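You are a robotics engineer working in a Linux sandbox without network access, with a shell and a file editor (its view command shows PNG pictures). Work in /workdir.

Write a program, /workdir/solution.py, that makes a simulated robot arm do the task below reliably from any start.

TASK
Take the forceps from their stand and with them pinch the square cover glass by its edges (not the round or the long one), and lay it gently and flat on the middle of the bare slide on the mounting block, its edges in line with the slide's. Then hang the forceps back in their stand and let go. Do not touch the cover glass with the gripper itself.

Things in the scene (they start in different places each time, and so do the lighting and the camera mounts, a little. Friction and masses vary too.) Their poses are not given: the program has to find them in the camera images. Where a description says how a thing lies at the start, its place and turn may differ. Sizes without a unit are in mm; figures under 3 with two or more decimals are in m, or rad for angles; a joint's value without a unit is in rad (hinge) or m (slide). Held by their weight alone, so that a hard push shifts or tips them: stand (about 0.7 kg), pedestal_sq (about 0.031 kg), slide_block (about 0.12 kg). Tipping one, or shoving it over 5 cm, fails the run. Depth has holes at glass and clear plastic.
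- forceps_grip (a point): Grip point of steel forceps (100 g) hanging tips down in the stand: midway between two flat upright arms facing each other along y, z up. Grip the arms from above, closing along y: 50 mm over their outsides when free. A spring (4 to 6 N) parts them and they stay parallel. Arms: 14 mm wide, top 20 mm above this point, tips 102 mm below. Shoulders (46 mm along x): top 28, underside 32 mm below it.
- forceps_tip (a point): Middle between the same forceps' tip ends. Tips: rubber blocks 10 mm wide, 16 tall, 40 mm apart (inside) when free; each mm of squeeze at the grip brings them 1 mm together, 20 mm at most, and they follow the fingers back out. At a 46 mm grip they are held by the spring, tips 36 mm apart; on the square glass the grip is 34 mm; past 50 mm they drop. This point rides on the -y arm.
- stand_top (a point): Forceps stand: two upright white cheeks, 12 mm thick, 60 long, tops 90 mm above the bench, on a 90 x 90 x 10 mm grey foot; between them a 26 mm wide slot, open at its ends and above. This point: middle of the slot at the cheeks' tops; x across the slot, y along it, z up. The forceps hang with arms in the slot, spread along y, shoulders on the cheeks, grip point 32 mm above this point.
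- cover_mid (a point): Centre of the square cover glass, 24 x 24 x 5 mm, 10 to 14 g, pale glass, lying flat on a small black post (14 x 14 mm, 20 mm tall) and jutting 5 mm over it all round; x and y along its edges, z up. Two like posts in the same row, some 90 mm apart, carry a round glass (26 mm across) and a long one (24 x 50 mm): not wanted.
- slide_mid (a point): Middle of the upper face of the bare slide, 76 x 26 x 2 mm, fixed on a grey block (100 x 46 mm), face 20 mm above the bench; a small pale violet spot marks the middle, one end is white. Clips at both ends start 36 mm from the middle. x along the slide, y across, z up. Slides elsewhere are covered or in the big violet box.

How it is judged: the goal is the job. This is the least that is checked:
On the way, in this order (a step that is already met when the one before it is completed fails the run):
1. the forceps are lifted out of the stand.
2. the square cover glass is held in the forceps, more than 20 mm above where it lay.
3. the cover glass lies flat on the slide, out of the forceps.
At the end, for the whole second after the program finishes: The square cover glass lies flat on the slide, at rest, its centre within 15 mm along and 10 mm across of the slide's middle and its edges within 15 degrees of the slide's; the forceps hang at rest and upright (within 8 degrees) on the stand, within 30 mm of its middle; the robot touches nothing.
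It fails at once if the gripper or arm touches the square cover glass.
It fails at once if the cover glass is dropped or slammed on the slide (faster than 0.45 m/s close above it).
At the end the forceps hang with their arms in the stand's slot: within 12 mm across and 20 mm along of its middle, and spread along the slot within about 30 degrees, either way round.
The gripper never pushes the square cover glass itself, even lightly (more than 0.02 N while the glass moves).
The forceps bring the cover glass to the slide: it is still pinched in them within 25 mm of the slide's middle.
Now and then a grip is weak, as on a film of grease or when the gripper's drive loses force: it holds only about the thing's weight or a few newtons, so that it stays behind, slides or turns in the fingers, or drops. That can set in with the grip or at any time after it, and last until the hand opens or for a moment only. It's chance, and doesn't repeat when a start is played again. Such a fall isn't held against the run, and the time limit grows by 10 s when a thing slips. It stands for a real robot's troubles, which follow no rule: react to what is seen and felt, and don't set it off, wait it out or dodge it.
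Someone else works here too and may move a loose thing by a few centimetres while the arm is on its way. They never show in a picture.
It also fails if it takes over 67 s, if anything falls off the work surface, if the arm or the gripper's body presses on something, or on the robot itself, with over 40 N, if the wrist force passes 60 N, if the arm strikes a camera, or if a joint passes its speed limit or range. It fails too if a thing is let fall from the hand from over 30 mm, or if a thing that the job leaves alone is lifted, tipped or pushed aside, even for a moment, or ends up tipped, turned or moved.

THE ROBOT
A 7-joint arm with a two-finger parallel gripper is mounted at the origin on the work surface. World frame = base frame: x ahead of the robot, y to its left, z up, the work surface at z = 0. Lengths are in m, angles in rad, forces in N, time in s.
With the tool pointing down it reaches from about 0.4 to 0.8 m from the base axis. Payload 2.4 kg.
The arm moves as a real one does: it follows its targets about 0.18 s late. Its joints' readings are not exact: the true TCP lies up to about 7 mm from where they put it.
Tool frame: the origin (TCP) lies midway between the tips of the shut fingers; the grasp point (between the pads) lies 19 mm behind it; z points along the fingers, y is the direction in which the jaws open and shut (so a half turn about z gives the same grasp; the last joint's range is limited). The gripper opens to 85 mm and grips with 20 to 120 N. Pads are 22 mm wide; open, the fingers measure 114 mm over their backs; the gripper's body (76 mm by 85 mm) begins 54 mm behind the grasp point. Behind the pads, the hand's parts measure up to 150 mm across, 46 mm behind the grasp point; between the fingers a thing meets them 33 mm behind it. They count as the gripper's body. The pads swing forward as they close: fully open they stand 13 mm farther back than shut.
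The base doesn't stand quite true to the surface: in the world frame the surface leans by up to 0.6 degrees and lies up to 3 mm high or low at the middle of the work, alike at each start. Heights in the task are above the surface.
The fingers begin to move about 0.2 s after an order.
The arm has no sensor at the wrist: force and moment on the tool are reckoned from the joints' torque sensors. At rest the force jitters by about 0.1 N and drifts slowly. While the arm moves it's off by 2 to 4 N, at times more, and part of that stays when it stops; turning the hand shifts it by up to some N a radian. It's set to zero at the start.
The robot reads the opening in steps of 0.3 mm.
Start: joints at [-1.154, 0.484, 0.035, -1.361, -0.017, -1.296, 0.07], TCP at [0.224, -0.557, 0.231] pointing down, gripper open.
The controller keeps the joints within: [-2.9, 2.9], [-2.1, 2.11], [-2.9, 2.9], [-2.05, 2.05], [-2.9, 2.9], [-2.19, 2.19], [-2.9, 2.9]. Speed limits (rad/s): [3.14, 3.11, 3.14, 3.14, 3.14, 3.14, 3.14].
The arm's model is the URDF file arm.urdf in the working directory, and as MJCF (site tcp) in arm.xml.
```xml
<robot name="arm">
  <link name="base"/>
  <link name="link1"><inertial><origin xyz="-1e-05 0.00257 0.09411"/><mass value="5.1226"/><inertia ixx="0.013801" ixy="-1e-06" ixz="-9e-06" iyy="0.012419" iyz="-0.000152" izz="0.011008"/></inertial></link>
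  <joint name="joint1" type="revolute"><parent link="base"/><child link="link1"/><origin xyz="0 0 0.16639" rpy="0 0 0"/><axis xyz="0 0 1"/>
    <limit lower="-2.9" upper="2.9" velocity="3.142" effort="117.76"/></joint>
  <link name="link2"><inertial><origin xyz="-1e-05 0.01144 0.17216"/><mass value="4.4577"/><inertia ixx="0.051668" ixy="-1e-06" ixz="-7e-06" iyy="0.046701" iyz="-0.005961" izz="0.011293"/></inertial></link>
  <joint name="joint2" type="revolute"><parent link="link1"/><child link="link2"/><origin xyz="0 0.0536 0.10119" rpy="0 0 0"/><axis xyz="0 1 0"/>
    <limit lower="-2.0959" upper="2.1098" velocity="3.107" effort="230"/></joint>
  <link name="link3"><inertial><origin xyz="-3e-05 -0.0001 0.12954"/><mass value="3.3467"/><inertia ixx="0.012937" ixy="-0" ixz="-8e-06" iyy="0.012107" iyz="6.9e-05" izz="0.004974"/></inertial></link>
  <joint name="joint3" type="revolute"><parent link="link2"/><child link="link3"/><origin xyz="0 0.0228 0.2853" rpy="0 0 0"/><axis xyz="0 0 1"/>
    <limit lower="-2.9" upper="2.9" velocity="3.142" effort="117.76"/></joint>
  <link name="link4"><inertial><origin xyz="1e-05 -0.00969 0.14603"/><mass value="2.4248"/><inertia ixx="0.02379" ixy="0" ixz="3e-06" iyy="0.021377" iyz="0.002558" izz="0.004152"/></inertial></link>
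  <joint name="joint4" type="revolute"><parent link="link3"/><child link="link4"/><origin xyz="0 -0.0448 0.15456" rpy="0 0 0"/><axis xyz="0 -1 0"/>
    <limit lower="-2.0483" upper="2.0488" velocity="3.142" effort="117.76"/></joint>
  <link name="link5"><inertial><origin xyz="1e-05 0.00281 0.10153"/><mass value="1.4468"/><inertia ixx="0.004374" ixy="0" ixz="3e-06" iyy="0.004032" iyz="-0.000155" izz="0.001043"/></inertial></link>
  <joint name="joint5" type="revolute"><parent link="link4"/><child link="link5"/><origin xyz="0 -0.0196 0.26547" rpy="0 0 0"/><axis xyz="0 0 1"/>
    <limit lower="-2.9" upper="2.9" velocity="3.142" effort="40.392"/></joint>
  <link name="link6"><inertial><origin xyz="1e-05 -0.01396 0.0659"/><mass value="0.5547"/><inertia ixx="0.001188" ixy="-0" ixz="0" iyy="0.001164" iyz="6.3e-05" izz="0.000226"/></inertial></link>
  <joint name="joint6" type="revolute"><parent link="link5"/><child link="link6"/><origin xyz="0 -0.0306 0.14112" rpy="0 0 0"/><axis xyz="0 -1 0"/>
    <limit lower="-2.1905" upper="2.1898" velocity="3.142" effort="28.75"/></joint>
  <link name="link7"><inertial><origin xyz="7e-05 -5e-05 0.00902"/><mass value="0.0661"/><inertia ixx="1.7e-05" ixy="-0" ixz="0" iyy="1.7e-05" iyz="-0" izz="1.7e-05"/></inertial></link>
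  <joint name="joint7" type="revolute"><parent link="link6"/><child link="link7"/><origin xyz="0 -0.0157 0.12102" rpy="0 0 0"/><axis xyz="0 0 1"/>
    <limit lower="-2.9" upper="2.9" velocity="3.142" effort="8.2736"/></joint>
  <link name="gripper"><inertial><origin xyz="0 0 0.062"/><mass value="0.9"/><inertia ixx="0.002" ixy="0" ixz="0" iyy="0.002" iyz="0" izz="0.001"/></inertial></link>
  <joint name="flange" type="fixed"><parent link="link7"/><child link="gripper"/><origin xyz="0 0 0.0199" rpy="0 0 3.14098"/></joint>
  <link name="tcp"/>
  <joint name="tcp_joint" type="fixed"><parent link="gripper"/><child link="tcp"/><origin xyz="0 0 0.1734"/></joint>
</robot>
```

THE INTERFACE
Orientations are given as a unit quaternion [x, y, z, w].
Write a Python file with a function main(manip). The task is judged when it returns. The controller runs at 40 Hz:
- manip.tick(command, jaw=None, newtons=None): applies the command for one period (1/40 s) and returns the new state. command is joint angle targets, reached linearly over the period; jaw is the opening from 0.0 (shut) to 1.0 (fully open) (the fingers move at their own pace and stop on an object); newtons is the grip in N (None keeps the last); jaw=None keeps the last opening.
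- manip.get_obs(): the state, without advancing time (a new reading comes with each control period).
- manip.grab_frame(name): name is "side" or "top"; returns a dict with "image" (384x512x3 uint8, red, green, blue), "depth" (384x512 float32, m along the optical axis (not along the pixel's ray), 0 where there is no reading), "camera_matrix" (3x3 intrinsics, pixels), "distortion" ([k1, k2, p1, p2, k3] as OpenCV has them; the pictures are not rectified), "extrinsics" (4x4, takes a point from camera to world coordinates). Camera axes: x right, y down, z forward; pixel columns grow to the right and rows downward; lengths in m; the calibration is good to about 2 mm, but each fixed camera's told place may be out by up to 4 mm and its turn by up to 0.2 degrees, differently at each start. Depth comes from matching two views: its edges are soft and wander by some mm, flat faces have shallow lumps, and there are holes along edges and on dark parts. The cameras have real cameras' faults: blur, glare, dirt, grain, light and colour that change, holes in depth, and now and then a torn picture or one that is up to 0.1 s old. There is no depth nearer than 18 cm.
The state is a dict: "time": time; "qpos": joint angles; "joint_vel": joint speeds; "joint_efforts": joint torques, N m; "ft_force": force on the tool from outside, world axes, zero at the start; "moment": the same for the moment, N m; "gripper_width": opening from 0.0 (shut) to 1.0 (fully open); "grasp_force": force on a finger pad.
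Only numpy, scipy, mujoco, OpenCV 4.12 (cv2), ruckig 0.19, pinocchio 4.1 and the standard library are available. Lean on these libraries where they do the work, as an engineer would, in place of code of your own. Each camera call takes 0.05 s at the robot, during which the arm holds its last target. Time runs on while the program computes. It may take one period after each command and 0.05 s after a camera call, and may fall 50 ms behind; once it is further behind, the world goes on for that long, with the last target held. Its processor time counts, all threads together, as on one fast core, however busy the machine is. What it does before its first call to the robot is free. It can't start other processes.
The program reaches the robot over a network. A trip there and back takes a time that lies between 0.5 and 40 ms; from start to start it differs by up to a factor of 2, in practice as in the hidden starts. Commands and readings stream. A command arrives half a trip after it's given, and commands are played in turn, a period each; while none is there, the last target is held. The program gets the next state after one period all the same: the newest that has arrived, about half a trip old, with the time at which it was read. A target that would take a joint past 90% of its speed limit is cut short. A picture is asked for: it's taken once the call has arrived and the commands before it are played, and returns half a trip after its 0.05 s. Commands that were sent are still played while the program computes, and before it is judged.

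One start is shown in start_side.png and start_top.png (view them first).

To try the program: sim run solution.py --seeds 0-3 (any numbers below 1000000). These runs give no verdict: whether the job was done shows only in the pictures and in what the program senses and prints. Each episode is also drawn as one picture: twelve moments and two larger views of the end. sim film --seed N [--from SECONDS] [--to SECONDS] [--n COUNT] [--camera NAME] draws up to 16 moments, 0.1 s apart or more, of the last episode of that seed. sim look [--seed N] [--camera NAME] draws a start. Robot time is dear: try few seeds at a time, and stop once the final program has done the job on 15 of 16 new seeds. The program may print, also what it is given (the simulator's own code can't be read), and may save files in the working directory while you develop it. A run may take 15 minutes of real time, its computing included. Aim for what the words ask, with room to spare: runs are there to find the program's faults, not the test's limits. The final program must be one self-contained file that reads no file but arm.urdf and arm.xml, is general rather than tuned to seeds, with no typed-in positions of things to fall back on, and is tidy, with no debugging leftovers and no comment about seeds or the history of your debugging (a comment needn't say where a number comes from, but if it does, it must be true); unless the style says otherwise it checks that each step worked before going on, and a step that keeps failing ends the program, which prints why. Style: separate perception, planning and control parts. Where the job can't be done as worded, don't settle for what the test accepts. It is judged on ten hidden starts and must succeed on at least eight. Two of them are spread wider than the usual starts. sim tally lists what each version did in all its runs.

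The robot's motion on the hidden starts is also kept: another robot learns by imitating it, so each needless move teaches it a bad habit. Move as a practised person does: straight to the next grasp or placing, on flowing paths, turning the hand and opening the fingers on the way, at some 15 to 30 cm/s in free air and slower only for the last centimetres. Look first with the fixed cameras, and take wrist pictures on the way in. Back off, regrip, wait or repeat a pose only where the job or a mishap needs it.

```bash
cd /workdir; ls -la; cat arm.xml; sim --help; nproc
```

View /workdir/start_side.png

View /workdir/start_top.png

```text
total 528
drwxr-xr-x  3 agent agent   4096 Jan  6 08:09 .
drwxr-xr-x 23 root  root    4096 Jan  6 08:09 ..
-rw-r--r--  1 agent agent   3470 Jan  1  1970 arm.urdf
-rw-r--r--  1 agent agent   2407 Jan  1  1970 arm.xml
drwxr-xr-x  2 agent agent   4096 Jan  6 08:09 pics
-rw-r--r--  1 agent agent 241659 Jan  1  1970 start_side.png
-rw-r--r--  1 agent agent 275732 Jan  1  1970 start_top.png
<mujoco model="arm">
  <compiler angle="radian" eulerseq="XYZ"/>
  <worldbody>
    <body name="link1" pos="0 0 0.16639" euler="0 0 0">
      <joint name="joint1" axis="0 0 1" range="-2.9 2.9" armature="2.84"/>
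      <inertial pos="-1e-05 0.00257 0.09411" mass="5.1226" fullinertia="0.013801 0.012419 0.011008 -1e-06 -9e-06 -0.000152"/>
      <body name="link2" pos="0 0.0536 0.10119" euler="0 0 0">
        <joint name="joint2" axis="0 1 0" range="-2.0959 2.1098" armature="7.35"/>
        <inertial pos="-1e-05 0.01144 0.17216" mass="4.4577" fullinertia="0.051668 0.046701 0.011293 -1e-06 -7e-06 -0.005961"/>
        <body name="link3" pos="0 0.0228 0.2853" euler="0 0 0">
          <joint name="joint3" axis="0 0 1" range="-2.9 2.9" armature="2.54"/>
          <inertial pos="-3e-05 -0.0001 0.12954" mass="3.3467" fullinertia="0.012937 0.012107 0.004974 -0 -8e-06 6.9e-05"/>
          <body name="link4" pos="0 -0.0448 0.15456" euler="0 0 0">
            <joint name="joint4" axis="0 -1 0" range="-2.0483 2.0488" armature="2.45"/>
            <inertial pos="1e-05 -0.00969 0.14603" mass="2.4248" fullinertia="0.02379 0.021377 0.004152 0 3e-06 0.002558"/>
            <body name="link5" pos="0 -0.0196 0.26547" euler="0 0 0">
              <joint name="joint5" axis="0 0 1" range="-2.9 2.9" armature="0.261"/>
              <inertial pos="1e-05 0.00281 0.10153" mass="1.4468" fullinertia="0.004374 0.004032 0.001043 0 3e-06 -0.000155"/>
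              <body name="link6" pos="0 -0.0306 0.14112" euler="0 0 0">
                <joint name="joint6" axis="0 -1 0" range="-2.1905 2.1898" armature="0.159"/>
                <inertial pos="1e-05 -0.01396 0.0659" mass="0.5547" fullinertia="0.001188 0.001164 0.000226 -0 0 6.3e-05"/>
                <body name="link7" pos="0 -0.0157 0.12102" euler="0 0 0">
                  <joint name="joint7" axis="0 0 1" range="-2.9 2.9" armature="0.0186"/>
                  <inertial pos="7e-05 -5e-05 0.00902" mass="0.0661" fullinertia="1.7e-05 1.7e-05 1.7e-05 -0 0 -0"/>
                  <body name="gripper" pos="0 0 0.0199" euler="0 0 3.14098">
                    <inertial pos="0 0 0.062" mass="0.9" diaginertia="0.002 0.002 0.001"/>
                    <site name="tcp" pos="0 0 0.1734"/>
                  </body>
                </body>
              </body>
            </body>
          </body>
        </body>
      </body>
    </body>
  </worldbody>
</mujoco>usage: sim [-h] {run,look,film,tally} ...

positional arguments:
  {run,look,film,tally}

options:
  -h, --help            show this help message and exit
4
```

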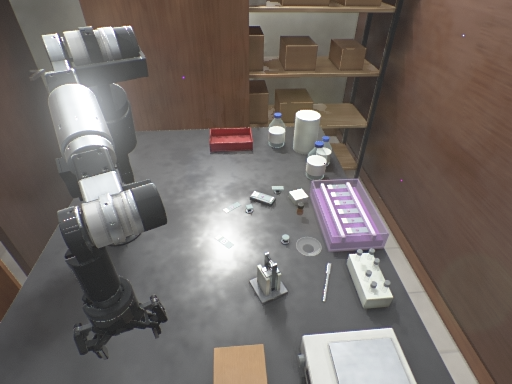

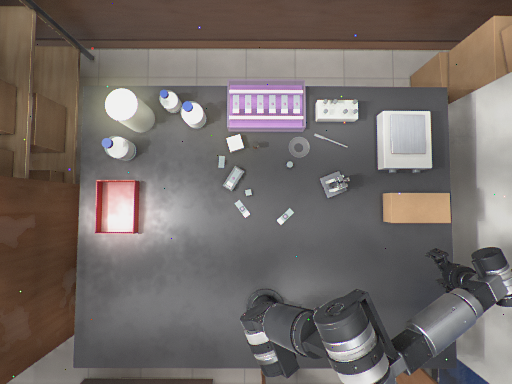

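```bash
cd /workdir; sim run --help; sim look --help; sim film --help; sim tally; ls pics; python3 -c "
import cv2
a=cv2.imread('start_top.png')[120:240,200:370];b=cv2.imread('start_side.png')[180:310,200:340]
cv2.imwrite('z1.png',cv2.resize(a,None,fx=7,fy=7,interpolation=cv2.INTER_CUBIC))
cv2.imwrite('z2.png',cv2.resize(b,None,fx=7,fy=7,interpolation=cv2.INTER_CUBIC))"; python3 -c "import matplotlib"; python3 -V; pip list 2>/dev/null
```

View /workdir/z1.png

View /workdir/z2.png

```text
usage: sim run [-h] [--seeds SEEDS] [--film] program

positional arguments:
  program

options:
  -h, --help     show this help message and exit
  --seeds SEEDS
  --film
usage: sim look [-h] [--seed SEED] [--camera CAMERA]

options:
  -h, --help       show this help message and exit
  --seed SEED
  --camera CAMERA
usage: sim film [-h] [--seed SEED] [--from START] [--to STOP] [--n N]
                [--camera CAMERA]

options:
  -h, --help       show this help message and exit
  --seed SEED
  --from START
  --to STOP
  --n N
  --camera CAMERA
no runs yet
Python 3.13.15
Traceback (most recent call last):
  File "<string>", line 1, in <module>
    import matplotlib
ModuleNotFoundError: No module named 'matplotlib'
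```

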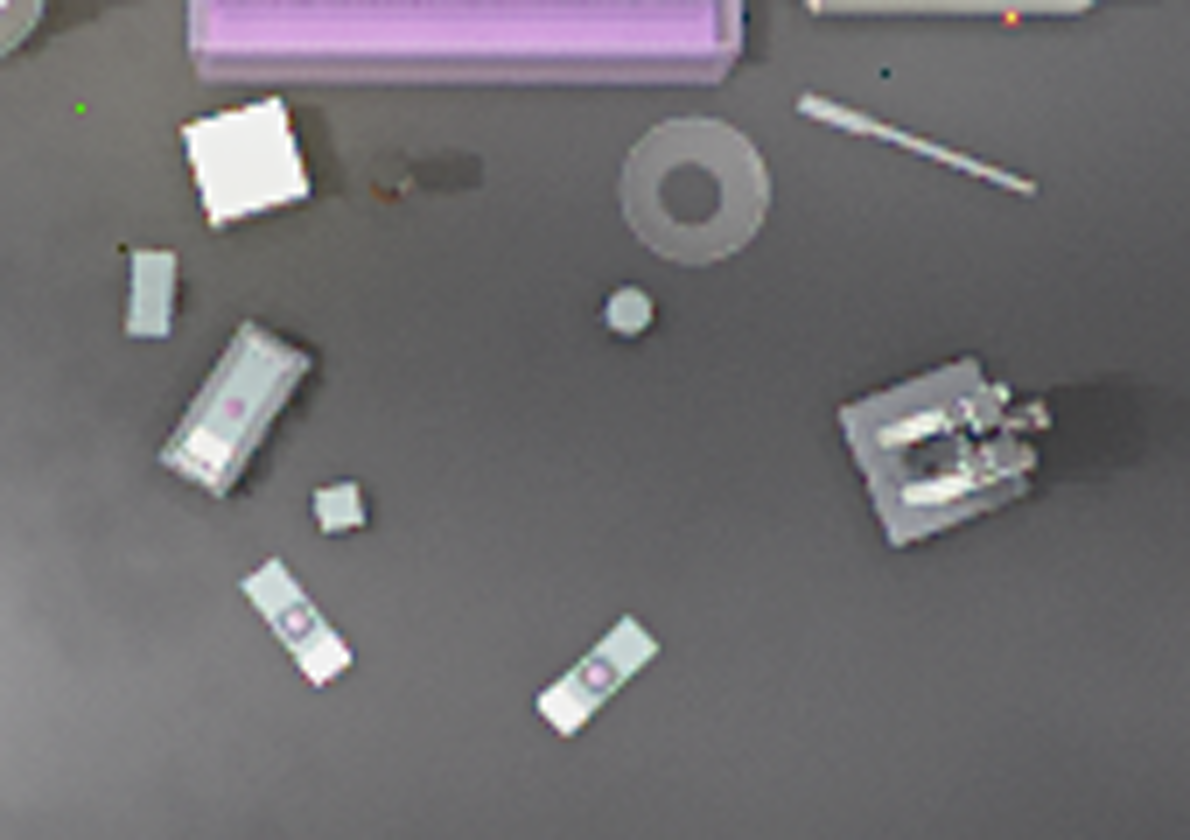

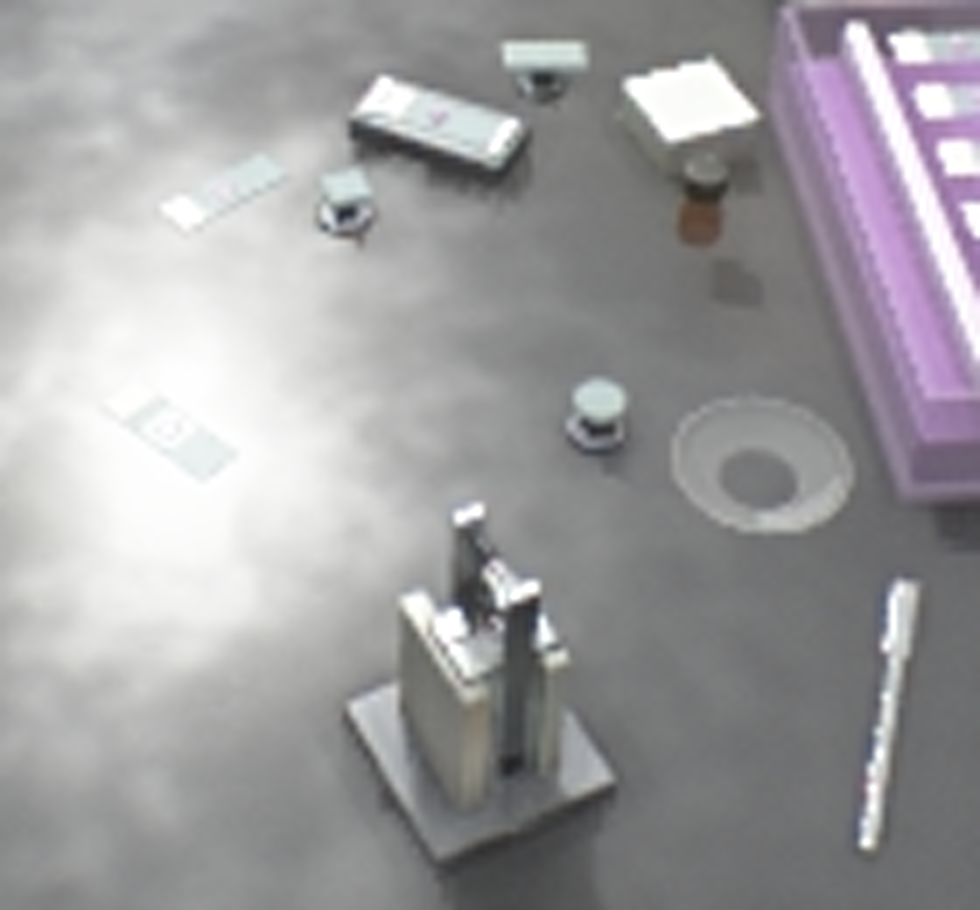

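```bash
cd /workdir; mkdir -p data; cat > grab.py <<'E'
import numpy as np, pickle, time, os
def main(manip):
    o=manip.get_obs(); print(o)
    fr=[]
    for i in range(6):
        for n in ('top','side'):
            f=manip.grab_frame(n); f=dict(f); f['name']=n; f['t']=manip.get_obs()['time']; fr.append(f)
    for f in fr[:2]: print(f['camera_matrix'],f['distortion'],f['extrinsics'], f.keys())
    print([f['t'] for f in fr])
    k=len(os.listdir('data'))
    pickle.dump(fr,open('data/g_%.5f.pkl'%abs(fr[0]['extrinsics'][0,3]),'wb'))
E
time sim run grab.py --seeds 0-1; ls data pics; sim look --seed 1;  sim look --seed 2 --camera foo
```

```text
seed 0: ran (2.07 s)
  peaks (forces smoothed over 0.04 s; joint_speed as a share of its limit): {'wrist_N': 0.03, 'joint_speed': 0.0}
  printed:
    {'time': 0.0, 'qpos': array([-1.15430166,  0.48552252,  0.03540028, -1.36185742, -0.01700825,
           -1.29653744,  0.07012621]), 'joint_vel': array([-0.00202547, -0.00079111, -0.00182709, -0.00016821,  0.00109656,
            0.00320511,  0.000151  ]), 'joint_efforts': array([-2.26544820e-01, -3.53144992e+01, -1.64659360e+00,  1.42475000e+01,
           -6.38791351e-01,  8.59949526e-03,  4.08783718e-02]), 'ft_force': array([0., 0., 0.]), 'moment': array([-0.0014829 , -0.0009592 , -0.00223052]), 'grasp_force': 0.0, 'gripper_width': 0.999976580796253}
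    [[293.08    0.    257.484]
     [  0.    293.168 186.324]
     [  0.      0.      1.   ]] [-0.0326   0.03686 -0.00016 -0.00024 -0.01284] [[-0.00595355 -0.99717359  0.07489583  0.43471356]
     [-0.99997598  0.00567097 -0.00398506  0.01331327]
     [ 0.00354906 -0.07491775 -0.9971834   1.2455181 ]
     [ 0.          0.          0.          1.        ]] dict_keys(['image', 'depth', 'camera_matrix', 'distortion', 'extrinsics', 'name', 't'])
    [[313.928   0.    257.972]
     [  0.    313.528 191.516]
     [  0.      0.      1.   ]] [-5.412e-02  6.110e-02 -9.800e-04 -9.000e-05 -2.060e-02] [[ 0.99367473 -0.06000074  0.09492334  0.41508515]
     [-0.11128084 -0.63956045  0.76064381 -0.85553679]
     [ 0.01507002 -0.76639568 -0.64219199  0.83972115]
     [ 0.          0.          0.          1.        ]] dict_keys(['image', 'depth', 'camera_matrix', 'distortion', 'extrinsics', 'name', 't'])
    [0.0583, 0.1167, 0.1833, 0.25, 0.3083, 0.375, 0.4333, 0.5, 0.5667, 0.625, 0.6917, 0.7583]
seed 1: ran (2.07 s)
  peaks (forces smoothed over 0.04 s; joint_speed as a share of its limit): {'wrist_N': 0.03, 'joint_speed': 0.0}
  printed:
    {'time': 0.0, 'qpos': array([-1.15428484,  0.48553794,  0.03537682, -1.36187417, -0.01700349,
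           -1.29649293,  0.07009294]), 'joint_vel': array([-1.72872071e-03, -3.74861732e-05,  2.04452445e-03,  1.58731481e-03,
            1.35129270e-03,  1.66476965e-03,  7.32376634e-04]), 'joint_efforts': array([-2.20583203e-01, -3.52701391e+01, -1.62526809e+00,  1.43003058e+01,
           -5.99275943e-01,  2.56368789e-02,  4.01838121e-02]), 'ft_force': array([0., 0., 0.]), 'moment': array([ 0.0022011 , -0.00503602,  0.00148996]), 'grasp_force': 0.0, 'gripper_width': 0.999976580796253}
    [[293.08    0.    257.484]
     [  0.    293.168 186.324]
     [  0.      0.      1.   ]] [-0.0326   0.03686 -0.00016 -0.00024 -0.01284] [[-2.02123521e-02 -9.96208253e-01  8.46201915e-02  4.19525260e-01]
     [-9.99795694e-01  2.01248994e-02 -1.88644957e-03  2.31600956e-02]
     [ 1.76323789e-04 -8.46410327e-02 -9.96411494e-01  1.26804852e+00]
     [ 0.00000000e+00  0.00000000e+00  0.00000000e+00  1.00000000e+00]] dict_keys(['image', 'depth', 'camera_matrix', 'distortion', 'extrinsics', 'name', 't'])
    [[313.928   0.    257.972]
     [  0.    313.528 191.516]
     [  0.      0.      1.   ]] [-5.412e-02  6.110e-02 -9.800e-04 -9.000e-05 -2.060e-02] [[ 0.99100591 -0.09707042  0.09211201  0.41449832]
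     [-0.13310262 -0.64393742  0.75341111 -0.84098164]
     [-0.01381956 -0.75889521 -0.65106611  0.8538766 ]
     [ 0.          0.          0.          1.        ]] dict_keys(['image', 'depth', 'camera_matrix', 'distortion', 'extrinsics', 'name', 't'])
    [0.0583, 0.1167, 0.1833, 0.25, 0.3083, 0.375, 0.4417, 0.5, 0.5667, 0.6333, 0.6917, 0.7583]
2 run
data:
g_0.41953.pkl
g_0.43471.pkl

pics:
picture: /workdir/pics/look_1.png

real	0m18.698s
user	0m0.058s
sys	0m0.019s
refused: cameras: side, top
```

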